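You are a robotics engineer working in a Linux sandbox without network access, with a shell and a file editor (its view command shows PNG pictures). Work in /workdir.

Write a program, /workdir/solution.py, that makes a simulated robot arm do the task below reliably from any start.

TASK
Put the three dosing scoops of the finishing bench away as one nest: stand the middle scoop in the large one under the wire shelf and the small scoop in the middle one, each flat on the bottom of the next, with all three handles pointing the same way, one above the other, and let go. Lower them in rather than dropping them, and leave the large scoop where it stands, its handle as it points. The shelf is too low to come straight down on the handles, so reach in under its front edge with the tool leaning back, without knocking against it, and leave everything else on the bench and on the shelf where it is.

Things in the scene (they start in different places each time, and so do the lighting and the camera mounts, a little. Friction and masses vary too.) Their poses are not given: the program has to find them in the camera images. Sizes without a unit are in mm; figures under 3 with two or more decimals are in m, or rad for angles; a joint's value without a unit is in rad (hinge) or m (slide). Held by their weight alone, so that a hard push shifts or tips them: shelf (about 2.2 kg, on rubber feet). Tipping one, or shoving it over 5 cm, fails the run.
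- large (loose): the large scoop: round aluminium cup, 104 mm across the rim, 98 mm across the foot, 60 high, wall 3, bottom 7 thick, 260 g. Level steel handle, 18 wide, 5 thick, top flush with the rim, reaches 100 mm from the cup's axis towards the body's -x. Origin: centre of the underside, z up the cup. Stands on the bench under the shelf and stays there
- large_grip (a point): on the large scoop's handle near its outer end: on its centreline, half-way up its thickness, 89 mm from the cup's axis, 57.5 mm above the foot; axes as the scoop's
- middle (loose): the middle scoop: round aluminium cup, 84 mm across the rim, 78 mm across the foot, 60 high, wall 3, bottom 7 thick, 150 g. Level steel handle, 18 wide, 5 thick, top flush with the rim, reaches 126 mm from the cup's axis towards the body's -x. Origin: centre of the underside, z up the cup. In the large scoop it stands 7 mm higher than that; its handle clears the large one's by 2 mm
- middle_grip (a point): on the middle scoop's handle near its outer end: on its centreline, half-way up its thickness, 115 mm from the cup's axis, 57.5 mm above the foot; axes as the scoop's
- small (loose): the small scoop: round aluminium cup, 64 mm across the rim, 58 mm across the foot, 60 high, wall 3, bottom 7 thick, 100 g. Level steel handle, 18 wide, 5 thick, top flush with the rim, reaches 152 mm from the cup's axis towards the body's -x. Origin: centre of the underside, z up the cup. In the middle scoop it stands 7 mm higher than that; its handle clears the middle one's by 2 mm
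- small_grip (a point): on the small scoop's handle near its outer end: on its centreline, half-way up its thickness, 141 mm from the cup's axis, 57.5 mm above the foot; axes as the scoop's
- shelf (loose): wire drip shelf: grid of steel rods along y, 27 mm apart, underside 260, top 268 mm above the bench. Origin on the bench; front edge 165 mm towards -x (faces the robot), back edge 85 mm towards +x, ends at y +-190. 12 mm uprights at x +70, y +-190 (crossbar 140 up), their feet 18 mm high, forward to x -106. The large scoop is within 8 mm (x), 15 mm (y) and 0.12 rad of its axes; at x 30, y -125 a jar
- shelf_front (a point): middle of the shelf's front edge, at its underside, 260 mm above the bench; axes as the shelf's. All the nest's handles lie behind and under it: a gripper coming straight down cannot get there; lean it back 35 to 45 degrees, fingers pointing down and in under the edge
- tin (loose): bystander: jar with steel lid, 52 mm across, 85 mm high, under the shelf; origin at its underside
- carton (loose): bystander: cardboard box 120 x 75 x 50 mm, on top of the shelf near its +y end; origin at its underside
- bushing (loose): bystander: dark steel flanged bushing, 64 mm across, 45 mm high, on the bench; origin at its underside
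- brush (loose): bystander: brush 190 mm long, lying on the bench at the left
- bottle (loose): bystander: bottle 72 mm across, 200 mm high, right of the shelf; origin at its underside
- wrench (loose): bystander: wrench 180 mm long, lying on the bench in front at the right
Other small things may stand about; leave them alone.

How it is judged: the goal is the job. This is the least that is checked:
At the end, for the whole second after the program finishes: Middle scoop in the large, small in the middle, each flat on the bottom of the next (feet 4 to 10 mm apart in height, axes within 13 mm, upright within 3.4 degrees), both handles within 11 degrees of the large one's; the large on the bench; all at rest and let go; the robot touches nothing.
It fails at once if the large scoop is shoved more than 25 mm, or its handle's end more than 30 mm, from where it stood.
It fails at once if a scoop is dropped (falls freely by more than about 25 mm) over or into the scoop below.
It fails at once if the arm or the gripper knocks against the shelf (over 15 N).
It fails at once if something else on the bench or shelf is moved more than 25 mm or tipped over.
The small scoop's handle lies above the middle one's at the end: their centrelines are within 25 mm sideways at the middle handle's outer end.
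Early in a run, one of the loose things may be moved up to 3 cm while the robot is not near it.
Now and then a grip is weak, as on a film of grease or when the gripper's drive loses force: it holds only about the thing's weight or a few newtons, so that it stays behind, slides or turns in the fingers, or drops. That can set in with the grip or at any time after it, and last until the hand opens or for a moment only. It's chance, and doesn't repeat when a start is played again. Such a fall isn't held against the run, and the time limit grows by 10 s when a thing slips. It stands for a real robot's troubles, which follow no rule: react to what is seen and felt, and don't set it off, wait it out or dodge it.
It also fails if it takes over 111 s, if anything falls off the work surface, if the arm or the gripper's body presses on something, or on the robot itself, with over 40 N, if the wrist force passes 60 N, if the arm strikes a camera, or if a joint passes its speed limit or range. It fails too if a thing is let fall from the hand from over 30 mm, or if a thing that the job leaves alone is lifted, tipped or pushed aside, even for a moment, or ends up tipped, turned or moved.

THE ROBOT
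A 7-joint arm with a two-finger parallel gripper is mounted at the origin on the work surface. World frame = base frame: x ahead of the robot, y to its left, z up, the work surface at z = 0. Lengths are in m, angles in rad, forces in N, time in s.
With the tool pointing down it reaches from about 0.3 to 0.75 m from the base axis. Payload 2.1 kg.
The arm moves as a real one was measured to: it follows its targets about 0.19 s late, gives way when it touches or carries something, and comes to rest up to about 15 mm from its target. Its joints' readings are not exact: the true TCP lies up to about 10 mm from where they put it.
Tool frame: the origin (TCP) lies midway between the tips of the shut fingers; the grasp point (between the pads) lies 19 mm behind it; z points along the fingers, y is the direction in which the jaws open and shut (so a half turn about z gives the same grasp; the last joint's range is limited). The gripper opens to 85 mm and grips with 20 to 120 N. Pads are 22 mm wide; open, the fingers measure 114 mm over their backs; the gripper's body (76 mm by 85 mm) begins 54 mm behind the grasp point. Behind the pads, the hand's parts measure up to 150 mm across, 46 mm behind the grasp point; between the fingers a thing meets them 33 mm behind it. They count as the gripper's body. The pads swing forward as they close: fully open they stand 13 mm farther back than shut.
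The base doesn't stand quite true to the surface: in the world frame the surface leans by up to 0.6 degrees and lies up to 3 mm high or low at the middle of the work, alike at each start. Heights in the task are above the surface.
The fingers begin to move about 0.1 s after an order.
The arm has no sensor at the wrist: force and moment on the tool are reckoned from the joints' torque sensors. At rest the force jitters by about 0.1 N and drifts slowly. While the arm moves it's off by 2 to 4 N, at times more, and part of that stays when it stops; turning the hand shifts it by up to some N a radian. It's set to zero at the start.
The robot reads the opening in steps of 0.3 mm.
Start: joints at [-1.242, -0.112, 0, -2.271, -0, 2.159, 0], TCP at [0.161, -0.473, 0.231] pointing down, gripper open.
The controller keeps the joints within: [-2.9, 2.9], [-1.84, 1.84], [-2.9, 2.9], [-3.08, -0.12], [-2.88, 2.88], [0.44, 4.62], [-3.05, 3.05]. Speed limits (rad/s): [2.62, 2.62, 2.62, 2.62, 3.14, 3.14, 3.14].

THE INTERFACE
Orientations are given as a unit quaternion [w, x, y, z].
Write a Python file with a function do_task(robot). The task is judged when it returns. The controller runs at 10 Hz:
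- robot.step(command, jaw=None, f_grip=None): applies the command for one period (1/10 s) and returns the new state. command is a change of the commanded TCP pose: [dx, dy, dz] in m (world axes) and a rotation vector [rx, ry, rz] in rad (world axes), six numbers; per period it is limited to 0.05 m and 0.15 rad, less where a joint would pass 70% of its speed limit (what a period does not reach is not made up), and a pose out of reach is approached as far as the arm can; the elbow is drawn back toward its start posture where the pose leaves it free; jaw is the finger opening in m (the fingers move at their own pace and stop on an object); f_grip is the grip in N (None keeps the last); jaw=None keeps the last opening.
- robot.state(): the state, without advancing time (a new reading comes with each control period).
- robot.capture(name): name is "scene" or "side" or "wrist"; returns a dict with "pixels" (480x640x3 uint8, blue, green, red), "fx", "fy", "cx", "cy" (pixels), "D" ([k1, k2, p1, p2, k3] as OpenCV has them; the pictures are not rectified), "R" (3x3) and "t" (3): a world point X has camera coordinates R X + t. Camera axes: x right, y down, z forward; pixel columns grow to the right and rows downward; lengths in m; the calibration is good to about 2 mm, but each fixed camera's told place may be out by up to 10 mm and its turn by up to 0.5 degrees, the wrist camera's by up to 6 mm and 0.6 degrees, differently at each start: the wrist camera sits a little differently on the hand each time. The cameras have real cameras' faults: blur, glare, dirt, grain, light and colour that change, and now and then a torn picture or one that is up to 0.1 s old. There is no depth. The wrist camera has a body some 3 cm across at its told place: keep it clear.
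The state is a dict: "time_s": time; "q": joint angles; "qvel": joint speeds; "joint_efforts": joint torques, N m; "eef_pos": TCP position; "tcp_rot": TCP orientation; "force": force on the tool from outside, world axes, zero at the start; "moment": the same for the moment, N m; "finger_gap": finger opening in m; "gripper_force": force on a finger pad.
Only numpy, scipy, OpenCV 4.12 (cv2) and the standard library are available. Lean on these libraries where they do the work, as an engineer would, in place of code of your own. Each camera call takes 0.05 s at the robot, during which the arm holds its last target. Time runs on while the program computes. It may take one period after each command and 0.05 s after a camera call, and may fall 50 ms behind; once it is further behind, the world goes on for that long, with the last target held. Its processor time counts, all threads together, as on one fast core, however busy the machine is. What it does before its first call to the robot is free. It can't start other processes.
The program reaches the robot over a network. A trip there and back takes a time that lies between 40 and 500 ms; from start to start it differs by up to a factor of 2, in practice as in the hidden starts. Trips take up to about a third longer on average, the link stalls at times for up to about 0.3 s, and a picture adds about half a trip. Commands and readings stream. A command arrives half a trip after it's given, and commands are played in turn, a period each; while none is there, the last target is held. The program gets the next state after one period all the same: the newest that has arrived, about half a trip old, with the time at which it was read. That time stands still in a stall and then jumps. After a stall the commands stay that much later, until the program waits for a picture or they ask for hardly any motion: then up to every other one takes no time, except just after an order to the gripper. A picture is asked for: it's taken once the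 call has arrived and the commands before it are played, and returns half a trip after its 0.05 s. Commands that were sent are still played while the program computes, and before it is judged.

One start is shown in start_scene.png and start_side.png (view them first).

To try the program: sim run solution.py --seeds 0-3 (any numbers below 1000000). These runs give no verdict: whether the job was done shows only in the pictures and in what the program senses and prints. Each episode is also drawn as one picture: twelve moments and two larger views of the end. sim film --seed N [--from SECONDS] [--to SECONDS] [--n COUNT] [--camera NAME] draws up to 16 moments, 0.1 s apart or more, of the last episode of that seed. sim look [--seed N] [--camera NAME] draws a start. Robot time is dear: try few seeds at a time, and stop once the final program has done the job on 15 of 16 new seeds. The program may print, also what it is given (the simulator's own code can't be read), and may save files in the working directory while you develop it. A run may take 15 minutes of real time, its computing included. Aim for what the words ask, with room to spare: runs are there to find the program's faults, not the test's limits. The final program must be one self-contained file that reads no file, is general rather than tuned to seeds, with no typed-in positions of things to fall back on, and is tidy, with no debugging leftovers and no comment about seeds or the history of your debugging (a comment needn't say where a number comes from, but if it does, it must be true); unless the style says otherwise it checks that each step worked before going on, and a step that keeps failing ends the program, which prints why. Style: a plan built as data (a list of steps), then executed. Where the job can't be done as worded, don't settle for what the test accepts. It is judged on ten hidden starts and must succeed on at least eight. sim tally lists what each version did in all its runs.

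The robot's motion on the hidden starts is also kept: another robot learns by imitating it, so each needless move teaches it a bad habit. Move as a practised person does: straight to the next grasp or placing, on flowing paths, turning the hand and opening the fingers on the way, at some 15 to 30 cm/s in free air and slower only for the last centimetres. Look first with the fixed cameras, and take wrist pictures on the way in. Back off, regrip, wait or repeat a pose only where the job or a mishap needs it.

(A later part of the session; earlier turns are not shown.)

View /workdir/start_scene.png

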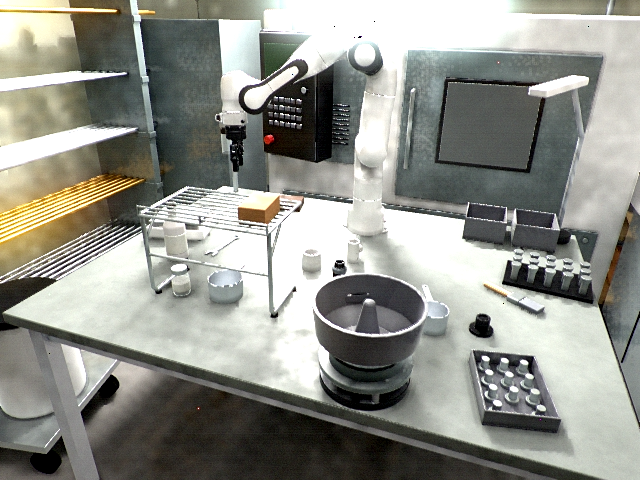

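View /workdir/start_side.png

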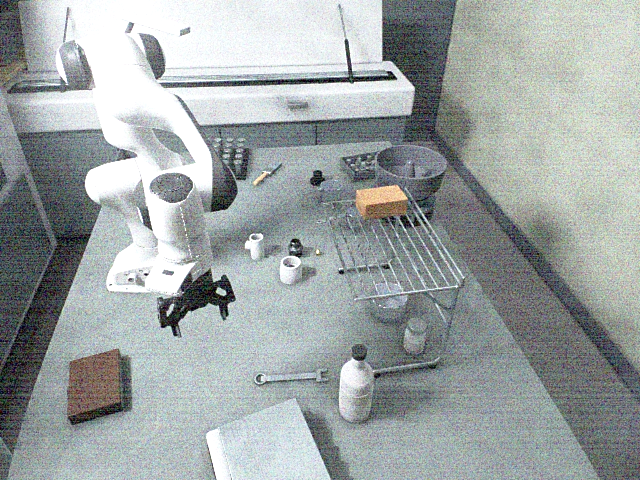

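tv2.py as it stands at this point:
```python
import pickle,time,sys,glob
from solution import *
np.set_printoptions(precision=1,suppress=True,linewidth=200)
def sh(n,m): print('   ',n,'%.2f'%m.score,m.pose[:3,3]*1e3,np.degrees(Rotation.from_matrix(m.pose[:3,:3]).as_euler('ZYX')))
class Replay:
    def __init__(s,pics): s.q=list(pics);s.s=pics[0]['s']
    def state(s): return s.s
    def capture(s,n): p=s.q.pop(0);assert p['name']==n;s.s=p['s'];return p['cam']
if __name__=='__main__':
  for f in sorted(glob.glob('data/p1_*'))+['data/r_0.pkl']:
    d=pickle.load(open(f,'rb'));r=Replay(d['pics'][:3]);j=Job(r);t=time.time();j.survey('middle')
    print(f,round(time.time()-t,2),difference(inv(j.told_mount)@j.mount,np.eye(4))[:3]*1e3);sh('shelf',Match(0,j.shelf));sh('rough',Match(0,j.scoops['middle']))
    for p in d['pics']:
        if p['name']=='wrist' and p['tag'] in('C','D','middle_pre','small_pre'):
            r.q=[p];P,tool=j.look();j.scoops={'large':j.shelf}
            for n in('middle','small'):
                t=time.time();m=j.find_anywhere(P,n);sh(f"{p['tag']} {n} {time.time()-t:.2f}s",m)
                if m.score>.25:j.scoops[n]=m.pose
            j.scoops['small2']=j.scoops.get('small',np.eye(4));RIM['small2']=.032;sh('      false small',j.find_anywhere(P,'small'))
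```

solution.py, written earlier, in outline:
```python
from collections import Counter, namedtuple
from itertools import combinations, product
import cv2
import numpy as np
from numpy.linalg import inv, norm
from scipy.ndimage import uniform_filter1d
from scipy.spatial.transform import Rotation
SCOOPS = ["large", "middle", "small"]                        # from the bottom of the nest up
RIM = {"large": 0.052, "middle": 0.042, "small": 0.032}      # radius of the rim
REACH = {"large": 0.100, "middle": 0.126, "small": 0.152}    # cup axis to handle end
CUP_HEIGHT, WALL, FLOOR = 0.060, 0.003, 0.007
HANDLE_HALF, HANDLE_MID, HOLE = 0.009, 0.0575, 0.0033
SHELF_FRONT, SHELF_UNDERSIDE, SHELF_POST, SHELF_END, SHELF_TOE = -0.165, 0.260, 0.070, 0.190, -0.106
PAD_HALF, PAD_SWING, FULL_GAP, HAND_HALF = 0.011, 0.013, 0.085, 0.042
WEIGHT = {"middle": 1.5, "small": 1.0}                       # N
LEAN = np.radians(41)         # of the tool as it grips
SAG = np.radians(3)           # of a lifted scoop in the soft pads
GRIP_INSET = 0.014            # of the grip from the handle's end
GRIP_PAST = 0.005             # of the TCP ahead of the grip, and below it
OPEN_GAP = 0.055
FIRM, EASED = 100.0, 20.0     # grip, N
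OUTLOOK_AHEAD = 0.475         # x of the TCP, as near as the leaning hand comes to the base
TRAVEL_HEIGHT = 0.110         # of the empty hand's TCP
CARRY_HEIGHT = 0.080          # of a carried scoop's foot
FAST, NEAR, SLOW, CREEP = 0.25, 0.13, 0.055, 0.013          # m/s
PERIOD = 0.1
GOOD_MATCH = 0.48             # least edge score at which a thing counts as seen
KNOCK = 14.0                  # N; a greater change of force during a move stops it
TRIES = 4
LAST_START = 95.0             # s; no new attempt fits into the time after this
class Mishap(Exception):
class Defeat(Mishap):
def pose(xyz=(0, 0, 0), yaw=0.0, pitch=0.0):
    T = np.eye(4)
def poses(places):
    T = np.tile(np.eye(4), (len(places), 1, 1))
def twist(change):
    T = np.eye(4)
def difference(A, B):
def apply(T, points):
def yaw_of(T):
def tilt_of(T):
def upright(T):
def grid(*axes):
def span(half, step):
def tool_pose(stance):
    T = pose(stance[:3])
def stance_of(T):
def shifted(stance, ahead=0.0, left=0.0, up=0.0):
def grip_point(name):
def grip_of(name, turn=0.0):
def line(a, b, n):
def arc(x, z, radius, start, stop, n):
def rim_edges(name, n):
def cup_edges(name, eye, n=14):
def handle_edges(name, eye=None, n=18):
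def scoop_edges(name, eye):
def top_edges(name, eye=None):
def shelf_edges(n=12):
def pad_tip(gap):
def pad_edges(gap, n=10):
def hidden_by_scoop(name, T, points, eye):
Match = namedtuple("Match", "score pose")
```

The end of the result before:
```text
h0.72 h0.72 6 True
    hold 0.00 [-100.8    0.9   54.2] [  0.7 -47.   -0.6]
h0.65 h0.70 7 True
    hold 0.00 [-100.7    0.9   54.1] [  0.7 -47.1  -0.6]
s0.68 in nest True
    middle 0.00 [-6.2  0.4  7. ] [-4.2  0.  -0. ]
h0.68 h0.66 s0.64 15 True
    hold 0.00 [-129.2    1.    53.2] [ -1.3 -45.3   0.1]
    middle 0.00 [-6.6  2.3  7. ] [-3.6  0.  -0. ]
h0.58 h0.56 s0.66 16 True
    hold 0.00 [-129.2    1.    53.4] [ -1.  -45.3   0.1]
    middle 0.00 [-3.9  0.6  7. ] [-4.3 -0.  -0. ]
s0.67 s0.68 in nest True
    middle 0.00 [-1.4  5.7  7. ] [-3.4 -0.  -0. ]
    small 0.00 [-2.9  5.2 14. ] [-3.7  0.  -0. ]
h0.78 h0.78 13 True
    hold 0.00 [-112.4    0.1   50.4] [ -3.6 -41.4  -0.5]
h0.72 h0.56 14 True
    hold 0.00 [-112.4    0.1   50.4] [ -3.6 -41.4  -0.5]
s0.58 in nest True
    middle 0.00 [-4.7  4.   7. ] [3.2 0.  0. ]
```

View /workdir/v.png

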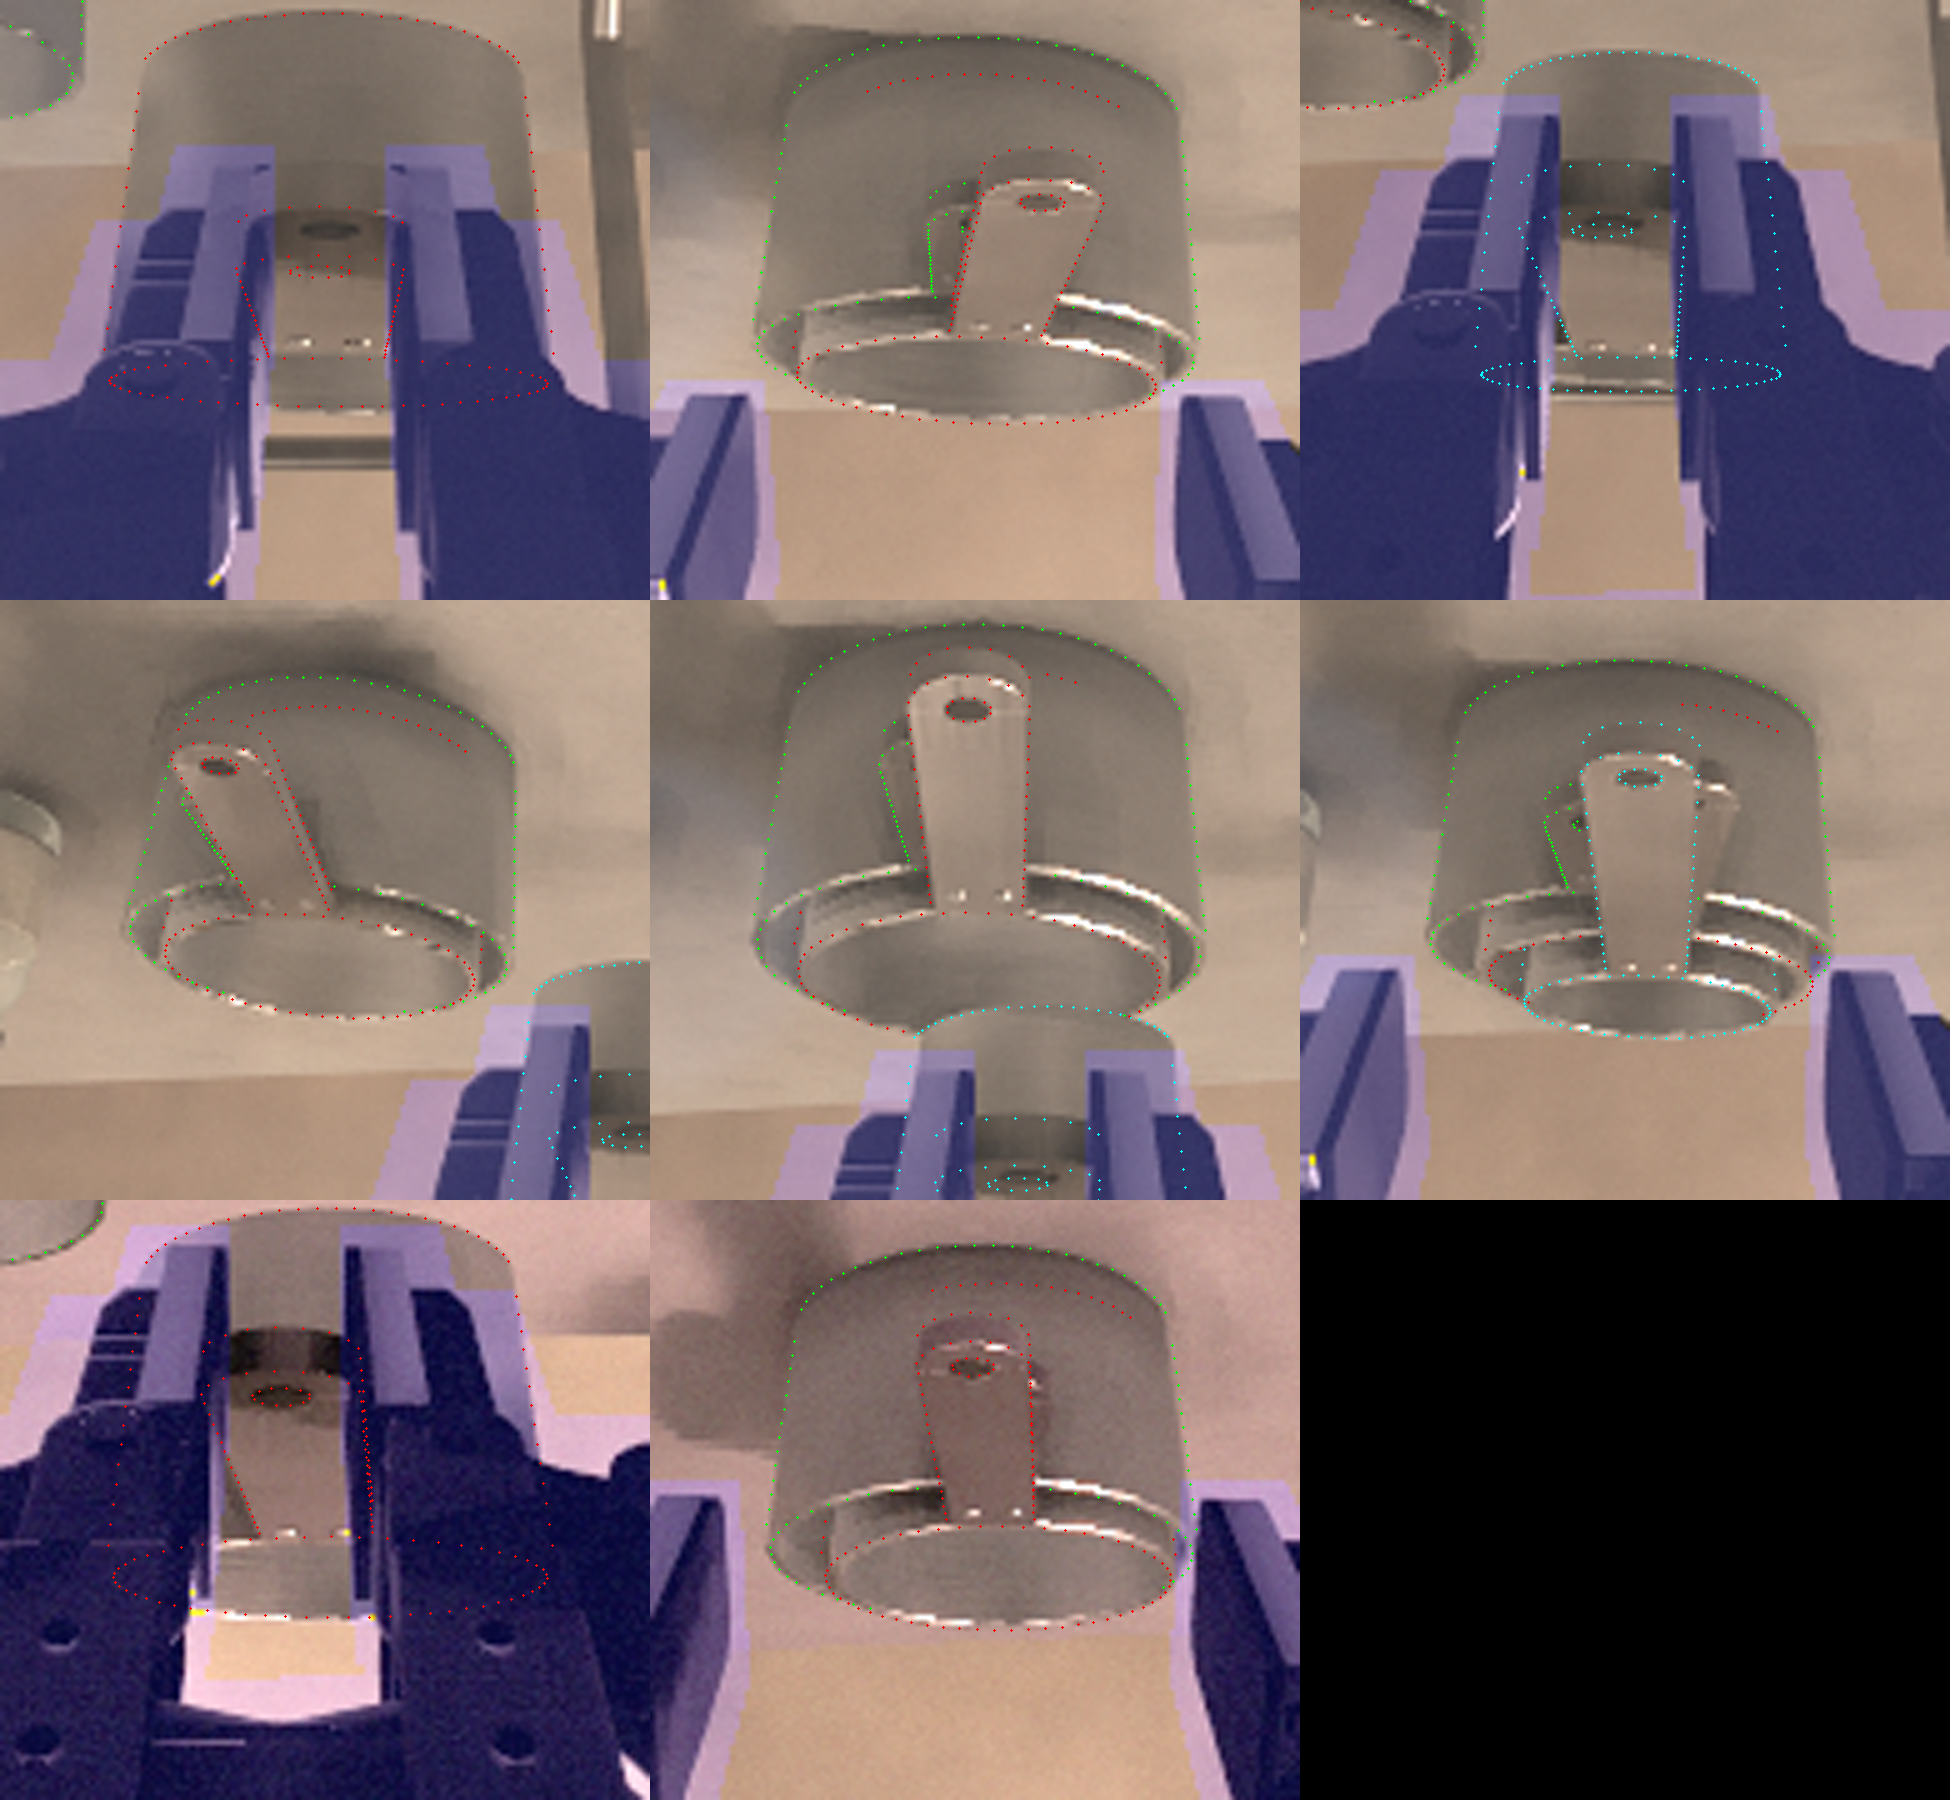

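```bash
cd /workdir; cat > t7.py <<'E'
from tv2 import *
import solution as S
np.set_printoptions(precision=2)
def resid(P,n,T):
    eye=apply(inv(T),P.eye);E=scoop_edges(n,eye);pts=apply(T,E[:,:3]);uv=P.project(pts);ok=(P.mask[P.pixel(uv)]>0)&~hidden_by_scoop(n,T,pts,P.eye)
    al=P.project(pts+.001*E[:,3:]@T[:3,:3].T)-uv;al/=norm(al,axis=1,keepdims=True);ac=np.c_[-al[:,1],al[:,0]]
    c=P.project(apply(T,[0,0,.03]));idx=np.arange(len(E));c=np.where((idx<56)[:,None],P.project(apply(T,[0,0,.06])),c);c=np.where((idx>=112)[:,None],P.project(apply(T,[-REACH[n]+.009,0,.06])),c)
    ac*=np.sign(np.sum(ac*(uv-c),1))[:,None];o=np.arange(-3,3.1,.25);en=P._energy(uv,al,ac,o);en=en/(en.max(1,keepdims=True)+5)
    near=(E[:,:2]@eye[:2])/norm(eye[:2])/RIM[n]
    G=dict(rimnear=(idx<56)&(near>.6),rimfar=(idx<56)&(near<-.6),rimside=(idx<56)&(abs(near)<.2),foot=(idx>=62)&(idx<78),side=(idx>=84)&(idx<112),end=(idx>=130)&(idx<139),hole=(idx>=157)&(idx<169))
    return [(lambda p:(p**2@o)/(p**2).sum())(en[g&ok].mean(0)) if (g&ok).sum()>2 else np.nan for g in G.values()]
R=[]
for f,items in [(f'p1_{i}',((6,'middle'),(6,'small'),(9,'small'),(10,'large'),(11,'large'))) for i in range(4)]+[('r_0',((3,'middle'),(4,'middle'),(12,'small'),(13,'small'),(6,'large'),(7,'large'))),('r_1',((5,'middle'),)),('r_2',((12,'middle'),(13,'large'),(14,'large')))]:
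    d=pickle.load(open(f'data/{f}.pkl','rb'));r=Replay(d['pics'][:3]);j=Job(r);j.survey('middle')
    for k,n in items:
        r.q=[d['pics'][k]];P,tool=j.look()
        m=find_near(P,n,j.shelf,.05,.3) if n=='large' else j.find_loose(P,['middle','small'] if k not in(12,13) or f!='r_0' else ['small']).get(n)
        if m is None: print(f,k,'none');continue
        nf=fit_scoop(P,n,m.pose,STANDING,None,lambda n,e:np.delete(scoop_edges(n,e),np.s_[56:84],0),widths=(1.3,1,1,1,1,1,1,1))
        a=resid(P,n,m.pose);b=resid(P,n,nf.pose);R.append([a,b]);print(f,k,n,np.array(a),'nofoot',np.round(b[3],2),difference(nf.pose,m.pose)*[1e3,1e3,1e3,57,57,57])
print(np.nanmean(R,0),np.nanstd(R,0))
E
python3 t7.py
```

```text
p1_0 6 middle [-0.29 -0.09  1.71 -0.27  0.01  0.29 -0.23] nofoot -0.26 [ 0.54  0.36 -0.28  0.08 -0.06  0.07]
p1_0 6 small [-0.11  0.02  0.48  0.15 -0.33 -1.36 -0.19] nofoot 0.47 [ 2.   -0.12 -0.49  0.14 -0.22  0.19]
p1_0 9 small [-0.11  0.58  0.66  0.2  -0.21  0.23 -0.13] nofoot 1.21 [ 4.88  1.64 -0.54  0.98 -0.49 -0.13]
p1_0 10 large [ 0.43 -0.09  1.01 -0.02 -0.18 -0.14 -0.5 ] nofoot -0.04 [ 0.23 -0.21 -0.04 -0.34 -0.14  0.17]
p1_0 11 large [ 0.27  0.17  0.84 -0.1  -0.3  -0.31 -0.09] nofoot 0.23 [ 2.09  0.3  -0.52 -0.19 -0.29  0.27]
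p1_1 6 middle [-0.85 -0.53 -0.48 -0.05  0.81  0.18  0.06] nofoot -0.27 [-1.97 -0.76  0.53 -0.24  0.22  0.19]
p1_1 6 small [-0.31 -0.13 -0.14  0.69 -0.15  0.22 -0.13] nofoot 1.36 [ 6.72 -0.6  -1.78  0.18 -0.71  0.57]
p1_1 9 small [-0.23 -0.21  0.81 -0.49  0.11 -0.09 -0.1 ] nofoot -0.49 [ 0.49 -0.18 -0.19 -0.09 -0.04 -0.1 ]
p1_1 10 large [ 0.19 -0.03  0.26  0.42  0.15 -0.33 -0.38] nofoot 0.42 [-0.73  0.08  0.24  0.28  0.05 -0.26]
p1_1 11 large [-0.11  0.07 -0.04 -0.16  0.13 -0.11 -0.33] nofoot -0.24 [-0.85 -0.03  0.21  0.29  0.06 -0.2 ]
p1_2 6 middle [-0.7  -0.06 -0.4   0.3   0.53  0.12 -0.32] nofoot 0.38 [ 0.61  0.01 -0.13 -0.08 -0.08 -0.09]
p1_2 6 small [ 0.86  0.62 -0.22  0.18 -0.39  0.01 -0.04] nofoot 1.52 [10.32  0.63 -2.06  0.88 -0.91  0.98]
p1_2 9 small [  nan   nan  0.19  0.75 -0.27  1.52 -0.02] nofoot 0.55 [ 0.71 -0.23  1.07 -0.08 -1.53  0.28]
p1_2 10 large [ 0.32 -0.07  0.42  0.42 -0.07  0.49 -0.12] nofoot 0.67 [ 1.26 -0.18 -0.23  0.21 -0.18 -0.17]
p1_2 11 large [ 0.11 -0.19  0.15  0.45  0.26  0.17 -0.29] nofoot 0.49 [-0.02 -0.03  0.08  0.38 -0.09 -0.3 ]
p1_3 6 middle [-0.36 -0.49 -0.79 -0.22  0.53 -0.67 -0.11] nofoot -0.35 [-0.78 -0.26  0.22  0.14  0.03 -0.03]
p1_3 6 small [-0.17  0.27 -0.01 -0.64 -0.3  -0.11 -0.1 ] nofoot -0.07 [ 4.63 -0.2  -1.13  0.22 -0.46  0.22]
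p1_3 9 small [-0.26   nan  0.55  0.29  0.37 -0.61 -0.26] nofoot -0.07 [-4.65 -0.99  0.82 -0.02  0.44  0.15]
p1_3 10 large [ 0.21  0.01 -0.02 -0.54  0.18 -0.28  0.01] nofoot -0.84 [-2.13  0.56  0.48 -0.01  0.2   0.19]
p1_3 11 large [ 0.05 -0.35  0.01 -0.24  0.6  -0.51 -0.01] nofoot -0.83 [-4.82 -0.5   1.05 -0.    0.49 -0.05]
r_0 3 middle [ 0.53 -0.14 -0.01  1.22 -0.06  1.07 -0.51] nofoot 1.37 [ 1.05 -0.01 -0.08  0.01 -0.07 -0.08]
r_0 4 middle [-0.21 -0.54 -0.49  0.49 -0.12  0.44 -0.85] nofoot 0.6 [ 0.49  0.04 -0.08  0.3  -0.05 -0.17]
r_0 12 small [-0.01 -0.16  0.62  0.61 -0.28 -0.15 -0.27] nofoot 0.76 [ 0.54  0.2  -0.1   0.18 -0.01 -0.08]
r_0 13 small [ 0.25  0.2   0.24  0.84 -0.33  1.79 -0.87] nofoot 1.46 [ 2.92  1.28  0.02  0.58 -0.5  -0.09]
r_0 6 large [ 0.2  -0.48  0.95 -0.79  0.66  0.39 -0.12] nofoot -1.79 [-4.95  2.33  1.32  0.08  0.49 -0.28]
r_0 7 large [ 0.31 -0.36  0.44  0.51 -0.18  0.19 -0.17] nofoot 1.02 [ 0.96 -0.23  0.16  0.13 -0.34 -0.17]
r_1 5 middle [ 1.3   0.55 -0.02 -0.47  0.04 -0.54 -0.99] nofoot -0.55 [-0.21 -0.32  0.01 -0.2  -0.02 -0.02]
r_2 12 middle [ 0.42  0.07 -0.15  0.58 -0.24  0.2  -0.14] nofoot 0.81 [ 1.17  0.15 -0.29  0.17 -0.14 -0.1 ]
r_2 13 large [ 0.14 -0.6   1.06 -0.14 -0.17 -0.85  0.09] nofoot -0.32 [-0.84  0.31  0.28  0.13  0.09 -0.09]
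r_2 14 large [ 0.57 -0.72  0.83  0.15 -0.02 -0.05 -0.02] nofoot 0.41 [ 0.22 -0.14  0.35  0.04 -0.23 -0.12]
[[ 0.08 -0.09  0.28  0.14  0.03  0.04 -0.24]
 [ 0.08 -0.15  0.27  0.25  0.05 -0.09 -0.23]] [[0.43 0.34 0.54 0.47 0.33 0.63 0.27]
 [0.46 0.28 0.53 0.77 0.22 0.48 0.28]]
```

```bash
cd /workdir && cat -n solution.py | sed -n 1,420p
```

```bash
cd /workdir && cat -n solution.py | sed -n '421,$p'
```

```bash
cd /workdir && cat rec.py lg.py show.py ov.py tv2.py; sim tally; sim --help
```

```text
     1	"""Nest the three dosing scoops under the wire shelf.
     2	
     3	The fixed cameras find the shelf, which sets the way in. The scoops are measured with the wrist
     4	camera, by fitting edge models: before a scoop is lowered, it and the one below are seen in the
     5	same picture, so that the errors of arm and camera cancel.
     6	Poses are 4x4 matrices; lengths are in m and angles in rad.
     7	"""
     8	from collections import Counter, namedtuple
     9	from itertools import combinations, product
    10	
    11	import cv2
    12	import numpy as np
    13	from numpy.linalg import inv, norm
    14	from scipy.ndimage import uniform_filter1d
    15	from scipy.spatial.transform import Rotation
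    16	
    17	cv2.setNumThreads(1)
    18	
    19	# ---------------------------------------------------------------- sizes and settings
    20	
    21	SCOOPS = ["large", "middle", "small"]                        # from the bottom of the nest up
    22	RIM = {"large": 0.052, "middle": 0.042, "small": 0.032}      # radius of the rim
    23	REACH = {"large": 0.100, "middle": 0.126, "small": 0.152}    # cup axis to handle end
    24	CUP_HEIGHT, WALL, FLOOR = 0.060, 0.003, 0.007
    25	HANDLE_HALF, HANDLE_MID, HOLE = 0.009, 0.0575, 0.0033
    26	SHELF_FRONT, SHELF_UNDERSIDE, SHELF_POST, SHELF_END, SHELF_TOE = -0.165, 0.260, 0.070, 0.190, -0.106
    27	PAD_HALF, PAD_SWING, FULL_GAP, HAND_HALF = 0.011, 0.013, 0.085, 0.042
    28	WEIGHT = {"middle": 1.5, "small": 1.0}                       # N
    29	
    30	LEAN = np.radians(41)         # of the tool as it grips
    31	SAG = np.radians(3)           # of a lifted scoop in the soft pads
    32	GRIP_INSET = 0.014            # of the grip from the handle's end
    33	GRIP_PAST = 0.005             # of the TCP ahead of the grip, and below it
    34	OPEN_GAP = 0.055
    35	FIRM, EASED = 100.0, 20.0     # grip, N
    36	OUTLOOK_AHEAD = 0.475         # x of the TCP, as near as the leaning hand comes to the base
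    37	TRAVEL_HEIGHT = 0.110         # of the empty hand's TCP
    38	CARRY_HEIGHT = 0.080          # of a carried scoop's foot
    39	FAST, NEAR, SLOW, CREEP = 0.25, 0.13, 0.055, 0.013          # m/s
    40	PERIOD = 0.1
    41	GOOD_MATCH = 0.48             # least edge score at which a thing counts as seen
    42	KNOCK = 14.0                  # N; a greater change of force during a move stops it
    43	TRIES = 4
    44	LAST_START = 95.0             # s; no new attempt fits into the time after this
    45	
    46	
    47	class Mishap(Exception):
    48	    """A step did not do what it should have."""
    49	
    50	
    51	class Defeat(Mishap):
    52	    """A mishap that another attempt would not mend."""
    53	
    54	
    55	# ---------------------------------------------------------------- poses
    56	
    57	def pose(xyz=(0, 0, 0), yaw=0.0, pitch=0.0):
    58	    T = np.eye(4)
    59	    T[:3, :3] = Rotation.from_euler("ZY", [yaw, pitch]).as_matrix()
    60	    T[:3, 3] = xyz
    61	    return T
    62	
    63	
    64	def poses(places):
    65	    """Upright poses for rows of x, y, z and yaw."""
    66	    T = np.tile(np.eye(4), (len(places), 1, 1))
    67	    T[:, :3, 3] = places[:, :3]
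    68	    T[:, 0, 0] = T[:, 1, 1] = np.cos(places[:, 3])
    69	    T[:, 1, 0], T[:, 0, 1] = np.sin(places[:, 3]), -np.sin(places[:, 3])
    70	    return T
    71	
    72	
    73	def twist(change):
    74	    """The pose made by a shift change[:3] and a rotation vector change[3:]."""
    75	    T = np.eye(4)
    76	    T[:3, :3], T[:3, 3] = Rotation.from_rotvec(change[3:]).as_matrix(), change[:3]
    77	    return T
    78	
    79	
    80	def difference(A, B):
    81	    """Shift and rotation vector, in world axes, from pose B to pose A."""
    82	    return np.r_[A[:3, 3] - B[:3, 3], Rotation.from_matrix(A[:3, :3] @ B[:3, :3].T).as_rotvec()]
    83	
    84	
    85	def apply(T, points):
    86	    return np.asarray(points) @ T[:3, :3].T + T[:3, 3]
    87	
    88	
    89	def yaw_of(T):
    90	    return np.arctan2(T[1, 0], T[0, 0])
    91	
    92	
    93	def tilt_of(T):
    94	    return np.arccos(np.clip(T[2, 2], -1, 1))
    95	
    96	
    97	def upright(T):
    98	    return pose(T[:3, 3], yaw_of(T))
    99	
   100	
   101	def grid(*axes):
   102	    return np.stack(np.meshgrid(*axes, indexing="ij"), axis=-1).reshape(-1, len(axes))
   103	
   104	
   105	def span(half, step):
   106	    return np.arange(-half, half + step / 2, step)
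   107	
   108	
   109	# A stance is a tool pose as six numbers: x, y, z, heading, lean and roll.
   110	
   111	def tool_pose(stance):
   112	    T = pose(stance[:3])
   113	    T[:3, :3] = Rotation.from_euler("ZXY", [stance[3], stance[5], -stance[4]]).as_matrix() @ np.diag([1, -1, -1])
   114	    return T
   115	
   116	
   117	def stance_of(T):
   118	    heading, roll, pitch = Rotation.from_matrix(T[:3, :3] @ np.diag([1, -1, -1])).as_euler("ZXY")
   119	    return np.r_[T[:3, 3], heading, -pitch, roll]
   120	
   121	
   122	def shifted(stance, ahead=0.0, left=0.0, up=0.0):
   123	    return stance + np.r_[apply(pose(yaw=stance[3]), [ahead, left, up]), 0, 0, 0]
   124	
   125	
   126	def grip_point(name):
   127	    """Where the pads hold a handle: near its end, so that they stay clear of the handle below."""
   128	    return np.array([GRIP_INSET - REACH[name], 0, HANDLE_MID])
   129	
   130	
   131	def grip_of(name, turn=0.0):
   132	    """The tool's pose in a scoop's frame, once the scoop has turned nose down in the fingers."""
   133	    return pose(grip_point(name), pitch=-turn) @ tool_pose([GRIP_PAST, 0, -GRIP_PAST, 0, LEAN, 0])
   134	
   135	
   136	# ---------------------------------------------------------------- edge models
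   137	# A model has one row for each sample of an edge: its place and its direction.
   138	
   139	def line(a, b, n):
   140	    a, b = np.array(a, float), np.array(b, float)
   141	    return np.c_[a + (np.arange(n)[:, None] + 0.5) / n * (b - a), np.tile((b - a) / norm(b - a), (n, 1))]
   142	
   143	
   144	def arc(x, z, radius, start, stop, n):
   145	    a = start + (stop - start) * (np.arange(n) + 0.5) / n
   146	    c, s = np.cos(a), np.sin(a)
   147	    return np.c_[x + radius * c, radius * s, np.full(n, z), -s, c, np.zeros(n)]
   148	
   149	
   150	def rim_edges(name, n):
   151	    return arc(0, CUP_HEIGHT - 0.0005, RIM[name] - WALL / 2, 0, 2 * np.pi, n)
   152	
   153	
   154	def cup_edges(name, eye, n=14):
   155	    """Rim, near foot and side outlines of a cup seen from eye, all in the cup's frame."""
   156	    rim, foot = RIM[name], RIM[name] - WALL
   157	    facing = np.arctan2(eye[1], eye[0])
   158	    half = np.arccos(np.clip((foot + WALL * eye[2] / CUP_HEIGHT) / norm(eye[:2]), -1, 1))
   159	    parts = [rim_edges(name, 4 * n), arc(0, 0, foot, facing - 0.9 * half, facing + 0.9 * half, 2 * n)]
   160	    for a in (facing - half, facing + half):
   161	        c, s = np.cos(a), np.sin(a)
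   162	        parts.append(line((foot * c, foot * s, 0.003), (rim * c, rim * s, CUP_HEIGHT - 0.004), n))
   163	    return np.vstack(parts)
   164	
   165	
   166	def handle_edges(name, eye=None, n=18):
   167	    """Top outline and hole of a handle, and its lower edge where a flank faces the eye."""
   168	    root, end = -RIM[name] - 0.002, -REACH[name] + HANDLE_HALF
   169	    top = np.vstack([line((root, HANDLE_HALF, CUP_HEIGHT), (end, HANDLE_HALF, CUP_HEIGHT), n),
   170	                     arc(end, CUP_HEIGHT, HANDLE_HALF, np.pi / 2, 3 * np.pi / 2, n // 2),
   171	                     line((end, -HANDLE_HALF, CUP_HEIGHT), (root, -HANDLE_HALF, CUP_HEIGHT), n)])
   172	    parts = [top, arc(end, CUP_HEIGHT, HOLE, 0, 2 * np.pi, 12)]
   173	    if eye is not None:
   174	        facing = np.sum(np.c_[top[:, 4], -top[:, 3]] * (eye[:2] - top[:, :2]), axis=1) > 0
   175	        parts.append(top[facing] - [0, 0, 2 * (CUP_HEIGHT - HANDLE_MID), 0, 0, 0])
   176	    return np.vstack(parts)
   177	
   178	
   179	def scoop_edges(name, eye):
   180	    return np.vstack([cup_edges(name, eye), handle_edges(name, eye)])
   181	
   182	
   183	def top_edges(name, eye=None):
   184	    """What shows of a scoop that stands in another: its rim and its handle."""
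   185	    return np.vstack([rim_edges(name, 56), handle_edges(name, eye)])
   186	
   187	
   188	def shelf_edges(n=12):
   189	    """Centrelines of the front edge, the crossbar, the end rails, the uprights and the feet."""
   190	    z = SHELF_UNDERSIDE + 0.004
   191	    parts = [line((SHELF_FRONT, -SHELF_END, z), (SHELF_FRONT, SHELF_END, z), 2 * n),
   192	             line((SHELF_POST, -SHELF_END, 0.14), (SHELF_POST, SHELF_END, 0.14), n)]
   193	    for y in (-SHELF_END, SHELF_END):
   194	        parts += [line((SHELF_FRONT, y, z), (SHELF_POST, y, z), n),
   195	                  line((SHELF_POST, y, 0.04), (SHELF_POST, y, 0.25), n),
   196	                  line((SHELF_TOE + 0.006, y, 0.012), (0.045, y, 0.012), n)]
   197	    return np.vstack(parts)
   198	
   199	
   200	def pad_tip(gap):
   201	    """Tool z of the pads' tips, which swing back as the fingers open."""
   202	    return -PAD_SWING * (gap / FULL_GAP) ** 2
   203	
   204	
   205	def pad_edges(gap, n=10):
   206	    """The outlines of the pads' tips that stand out against the bench, in the tool frame."""
   207	    tip, parts = pad_tip(gap), []
   208	    for y in (-gap / 2, gap / 2):
   209	        parts += [line((-0.009, y, tip), (0.009, y, tip), n),
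   210	                  line((PAD_HALF, y, tip - 0.003), (PAD_HALF, y, tip - 0.018), n // 2),
   211	                  line((-PAD_HALF, y * 1.02, tip), (-PAD_HALF, y * 1.14, tip), n // 2)]
   212	    return np.vstack(parts)
   213	
   214	
   215	def hidden_by_scoop(name, T, points, eye):
   216	    """Which of the points the wall or the handle of a scoop at T hides from eye."""
   217	    p = apply(inv(T), points)
   218	    ray = apply(inv(T), eye) - p
   219	    ray /= norm(ray, axis=1, keepdims=True)
   220	    a, b = np.sum(ray[:, :2] ** 2, axis=1) + 1e-9, np.sum(p[:, :2] * ray[:, :2], axis=1)
   221	    root = b * b - a * (np.sum(p[:, :2] ** 2, axis=1) - (RIM[name] - WALL - 0.0005) ** 2)
   222	    hidden = np.zeros(len(p), bool)
   223	    for sign in (-1, 1):
   224	        s = (-b + sign * np.sqrt(np.maximum(root, 0))) / a
   225	        z = p[:, 2] + s * ray[:, 2]
   226	        hidden |= (root > 0) & (s > 0.008) & (z > 0) & (z < CUP_HEIGHT - 0.001)
   227	    s = (HANDLE_MID - p[:, 2]) / (ray[:, 2] + 1e-9)
   228	    x, y, _ = (p + s[:, None] * ray).T
   229	    return hidden | ((s * np.abs(ray[:, 2]) > 0.003) & (np.abs(y) < HANDLE_HALF + 0.001)
   230	                     & (x < -RIM[name]) & (x > -REACH[name] - 0.003))
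   231	
   232	
   233	# ---------------------------------------------------------------- vision
   234	
   235	Match = namedtuple("Match", "score pose")
   236	NO_MATCH = Match(0.0, np.eye(4))
   237	NUDGE = 1e-4
   238	NUDGES = [twist(NUDGE * change) for change in np.eye(6)]
   239	STANDING = [0.03, 0.03, 0.008, 0.015, 0.015, 0.2]     # doubt about a pose, along and about its axes
   240	SHIFTED = [0.03, 0.03, 0.008, 0.001, 0.001, 1e-4]
   241	SEATED = [0.004, 0.004, 1e-5, 1e-4, 1e-4, 0.1]
   242	IN_HAND = [0.004, 0.001, 0.004, 0.012, 0.04, 0.03]
   243	STILL_IN_HAND = [0.0005, 0.0003, 0.0005, 0.003, 0.005, 0.005]
   244	
   245	
   246	def best(matches):
   247	    return max(matches, key=lambda match: match.score, default=NO_MATCH)
   248	
   249	
   250	class Picture:
   251	    """A rectified picture, reduced to its colour gradients in units of its own grain."""
   252	
   253	    BINS = 8
   254	
   255	    def __init__(self, shot):
   256	        self.K = np.array([[shot["fx"], 0, shot["cx"]], [0, shot["fy"], shot["cy"]], [0, 0, 1]])
   257	        self.view = np.eye(4)
   258	        self.view[:3, :3], self.view[:3, 3] = shot["R"], shot["t"]
   259	        pixels = shot["pixels"]
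   260	        if np.any(shot["D"]):
   261	            pixels = cv2.undistort(pixels, self.K, np.asarray(shot["D"], float))
   262	        colour = cv2.cvtColor(np.sqrt(pixels.astype(np.float32)), cv2.COLOR_BGR2YCrCb)
   263	        colour = cv2.GaussianBlur(colour, (0, 0), 0.8)
   264	        gx, gy = (cv2.Sobel(colour, cv2.CV_32F, *order) for order in ((1, 0), (0, 1)))
   265	        gy -= np.median(gy[:, ::8], axis=1, keepdims=True)      # the sensor's row noise
   266	        grain = 1.5 * np.median(np.abs(gx[::6, ::6]), axis=(0, 1)) + 0.02
   267	        self.gx, self.gy = (cv2.transform(g, np.diag(1 / grain)) for g in (gx, gy))
   268	        self.mask = np.zeros(pixels.shape[:2], np.uint8)
   269	        self.mask[4:-4, 4:-4] = 1
   270	        self._maps = None
   271	
   272	    @property
   273	    def eye(self):
   274	        return inv(self.view)[:3, 3]
   275	
   276	    def project(self, points):
   277	        h = apply(self.view, points) @ self.K.T
   278	        return h[..., :2] / np.maximum(h[..., 2:], 0.01)
   279	
   280	    def pixel(self, uv):
   281	        height, width = self.mask.shape
   282	        return (np.clip(uv[..., 1] + 0.5, 0, height - 1).astype(int),
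   283	                np.clip(uv[..., 0] + 0.5, 0, width - 1).astype(int))
   284	
   285	    def mask_hand(self, tool, gap):
   286	        """Leave out what the fingers and the palm cover."""
   287	        tip, half = pad_tip(gap), max(gap / 2, HANDLE_HALF)
   288	        boxes = [((-0.008, 0.04), (-0.075, 0.075), (-0.1, -0.066))]
   289	        for s in (-1, 1):
   290	            boxes += [((-0.013, 0.013), (s * (half - 0.002), s * (half + 0.009)), (tip - 0.04, tip + 0.001)),
   291	                      ((-0.011, 0.013), (s * half, s * (half + 0.016)), (tip - 0.07, tip - 0.012)),
   292	                      ((-0.014, 0.020), (s * (half - 0.001), s * 0.075), (-0.085, tip - 0.041))]
   293	        for box in boxes:
   294	            corners = np.round(self.project(apply(tool, grid(*box)))).astype(np.int32)
   295	            cv2.fillConvexPoly(self.mask, cv2.convexHull(corners), 0)
   296	
   297	    def maps(self):
   298	        """For each direction, how much more a pixel looks like such an edge than its surroundings."""
   299	        if self._maps is None:
   300	            energies = []
   301	            for a in np.pi * np.arange(self.BINS) / self.BINS:
   302	                c, s = np.cos(a), np.sin(a)
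   303	                stroke = cv2.warpAffine(np.float32([[1, 2, 3, 3, 3, 2, 1]]),
   304	                                        np.array([[c, -s, 3 - 3 * c], [s, c, 3 - 3 * s]]), (7, 7))
   305	                across = cv2.filter2D(cv2.addWeighted(self.gx, -s, self.gy, c, 0), -1, stroke / stroke.sum())
   306	                energies.append(cv2.GaussianBlur(cv2.transform(across ** 2, np.ones((1, 3))), (3, 3), 0))
   307	            maps = []
   308	            for along, crossing in zip(energies, np.roll(energies, self.BINS // 2, axis=0)):
   309	                m = np.maximum((along - crossing) / (along + crossing + 4.0), 0) ** 2 * self.mask
   310	                m = cv2.blur(cv2.dilate(m, np.ones((3, 3), np.uint8)), (3, 3))
   311	                maps.append(m - 0.7 * cv2.blur(m, (21, 21)))
   312	            self._maps = np.stack(maps)
   313	        return self._maps
   314	
   315	    def score(self, edges, candidates):
   316	        """How well an edge model matches at each of the candidate poses."""
   317	        cameras = (self.K @ self.view[:3] @ np.asarray(candidates)).astype(np.float32).reshape(-1, 4)
   318	        ends = []
   319	        for points in (edges[:, :3], edges[:, :3] + 0.002 * edges[:, 3:]):
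   320	            h = (cameras @ np.c_[points, np.ones(len(points))].T.astype(np.float32)).reshape(-1, 3, len(points))
   321	            ends.append(np.moveaxis(h[:, :2] / np.maximum(h[:, 2:], 0.01), 1, 2))
   322	        along = ends[1] - ends[0]
   323	        bins = np.round(np.arctan2(along[..., 1], along[..., 0]) * (self.BINS / np.pi)).astype(int)
   324	        return self.maps()[(bins % self.BINS, *self.pixel(ends[0]))].mean(axis=1)
   325	
   326	    def fit(self, model, start, doubt, hidden=None, widths=(3, 2.5, 2, 1.6, 1.3, 1.1, 1, 1, 1), about=(0, 0, 0)):
   327	        """Draw a body's visible edges onto those of the picture, by least squares with a prior.
   328	
   329	        The doubt is that of the start pose at the body's point about; widths are the search
   330	        widths of the successive rounds, in pixels.
   331	        """
   332	        T, weight = start @ pose(about), 1 / np.asarray(doubt) ** 2
   333	        prior, about = T, np.r_[about, 0, 0, 0]
   334	        steps = np.linspace(-2.5, 2.5, 15)
   335	        for width in widths:
   336	            edges = model(apply(inv(T), self.eye) + about[:3]) - about
   337	            points = apply(T, edges[:, :3])
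   338	            seen = self.mask[self.pixel(self.project(points))] > 0
   339	            if hidden is not None:
   340	                seen &= ~hidden(T @ twist(-about), points)
   341	            if seen.sum() < 20:
   342	                return Match(0.0, start)
   343	            edges, points = edges[seen], points[seen]
   344	            uv = self.project(points)
   345	            along = self.project(points + 0.001 * edges[:, 3:] @ T[:3, :3].T) - uv
   346	            along /= norm(along, axis=1, keepdims=True) + 1e-9
   347	            across = np.c_[-along[:, 1], along[:, 0]]
   348	            energy = self._energy(uv, along, across, steps * width)
   349	            pull = energy ** 0.75 * np.exp(-0.5 * steps ** 2)
   350	            offset = 1.5 * width * (pull @ steps) / (pull.sum(axis=1) + 1e-9)
   351	            strength = energy[:, 5:10].mean(axis=1)
   352	            trust = strength / (strength + 5.0) / (0.6 * width) ** 2
   353	            J = np.stack([np.sum(across * (self.project(apply(T @ nudge, edges[:, :3])) - uv), axis=1)
   354	                          for nudge in NUDGES], axis=1) / NUDGE
   355	            to_start = difference(inv(T) @ prior, np.eye(4))
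   356	            T = T @ twist(np.linalg.solve(J.T @ (trust[:, None] * J) + np.diag(weight),
   357	                                          J.T @ (trust * offset) + weight * to_start))
   358	        energy = self._energy(uv, along, across, np.array([-0.5, 0, 0.5, -5, -4, -3, 3, 4, 5])).reshape(-1, 3, 3)
   359	        on, beside = energy[:, 0].max(axis=1), energy[:, 1:].mean(axis=2)
   360	        return Match(np.mean(on / (on + 1.5)) - 0.5 * np.mean(beside / (beside + 1.5)), T @ twist(-about))
   361	
   362	    def _energy(self, uv, along, across, offsets):
   363	        """Squared gradient across each edge sample, at the offsets, averaged along the edge."""
   364	        at = (uv[:, None, None] + offsets[:, None, None] * across[:, None, None]
   365	              + np.linspace(-2.6, 2.6, 5)[:, None] * along[:, None, None])
   366	        at = at.reshape(len(uv), -1, 2).astype(np.float32)
   367	        gx, gy = (cv2.remap(g, at, None, cv2.INTER_LINEAR).reshape(len(uv), len(offsets), 5, 3).mean(axis=2)
   368	                  for g in (self.gx, self.gy))
   369	        nx, ny = across[:, 0, None, None], across[:, 1, None, None]
   370	        return np.maximum(np.sum((gx * nx + gy * ny) ** 2 - (gx * ny - gy * nx) ** 2, axis=2), 0)
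   371	
   372	
   373	def peaks(spots, scores, count, apart):
   374	    """Indices of the best spots that lie apart from each other."""
   375	    scores, found = scores.copy(), []
   376	    for _ in range(count):
   377	        found.append(np.argmax(scores))
   378	        scores[norm(spots[:, :2] - spots[found[-1], :2], axis=1) < apart] = -np.inf
   379	    return found
   380	
   381	
   382	def cup_scores(picture, name, spots, z):
   383	    """How well an upright cup matches on each of the spots."""
   384	    to_eye = picture.eye[:2] - spots
   385	    eye = np.array([np.median(norm(to_eye, axis=1)), 0, picture.eye[2] - z])
   386	    places = np.c_[spots, np.full(len(spots), z), np.arctan2(to_eye[:, 1], to_eye[:, 0])]
   387	    return picture.score(cup_edges(name, eye, 5), poses(places))
   388	
   389	
   390	def fit_scoop(picture, name, start, doubt, others=None, model=scoop_edges, **options):
   391	    def hidden(T, points):
   392	        scoops = {**(others or {}), name: T}
   393	        return np.any([hidden_by_scoop(n, at, points, picture.eye) for n, at in scoops.items()], axis=0)
   394	    return picture.fit(lambda eye: model(name, eye), start, doubt, hidden, **options)
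   395	
   396	
   397	def find_standing(picture, name, spots, z, yaws, others=None, count=3):
   398	    """Matches for a standing scoop: its cup is found first, then the way its handle points."""
   399	    matches = []
   400	    likely = np.exp(-0.7 * (yaws - yaws.mean()) ** 2)     # seen from the side, a handle is like any edge
   401	    for i in peaks(spots, cup_scores(picture, name, spots, z), count, 0.015):
   402	        cup = fit_scoop(picture, name, pose([*spots[i], z]), STANDING, others, cup_edges, widths=(3, 2, 1.5, 1.2))
   403	        turned = poses(grid(*cup.pose[:3, 3:], yaws))
   404	        start = turned[np.argmax(picture.score(handle_edges(name), turned) * likely)]
   405	        matches.append(fit_scoop(picture, name, start, STANDING, others, widths=(2, 1.5, 1.2, 1, 1, 1)))
   406	    return [match for match in matches if abs(match.pose[2, 3] - z) < 0.016]
   407	
   408	
   409	def find_near(picture, name, guess, radius, turn, others=None):
   410	    spots = guess[:2, 3] + grid(span(radius, 0.004), span(radius, 0.004))
   411	    return best(find_standing(picture, name, spots, guess[2, 3], yaw_of(guess) + span(turn, 0.02), others, count=2))
   412	
   413	
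   414	def fit_held(picture, name, start, doubt, others):
   415	    return fit_scoop(picture, name, start, doubt, others, widths=(2, 1.6, 1.3, 1.1, 1, 1), about=grip_point(name))
   416	
   417	
   418	def find_held(picture, name, tool, turns, others):
   419	    """The best match for the scoop between the fingers, turned there by about one of the turns."""
   420	    turned = np.array([tool @ inv(grip_of(name, turn)) @ pose(grip_point(name)) for turn in turns])
```

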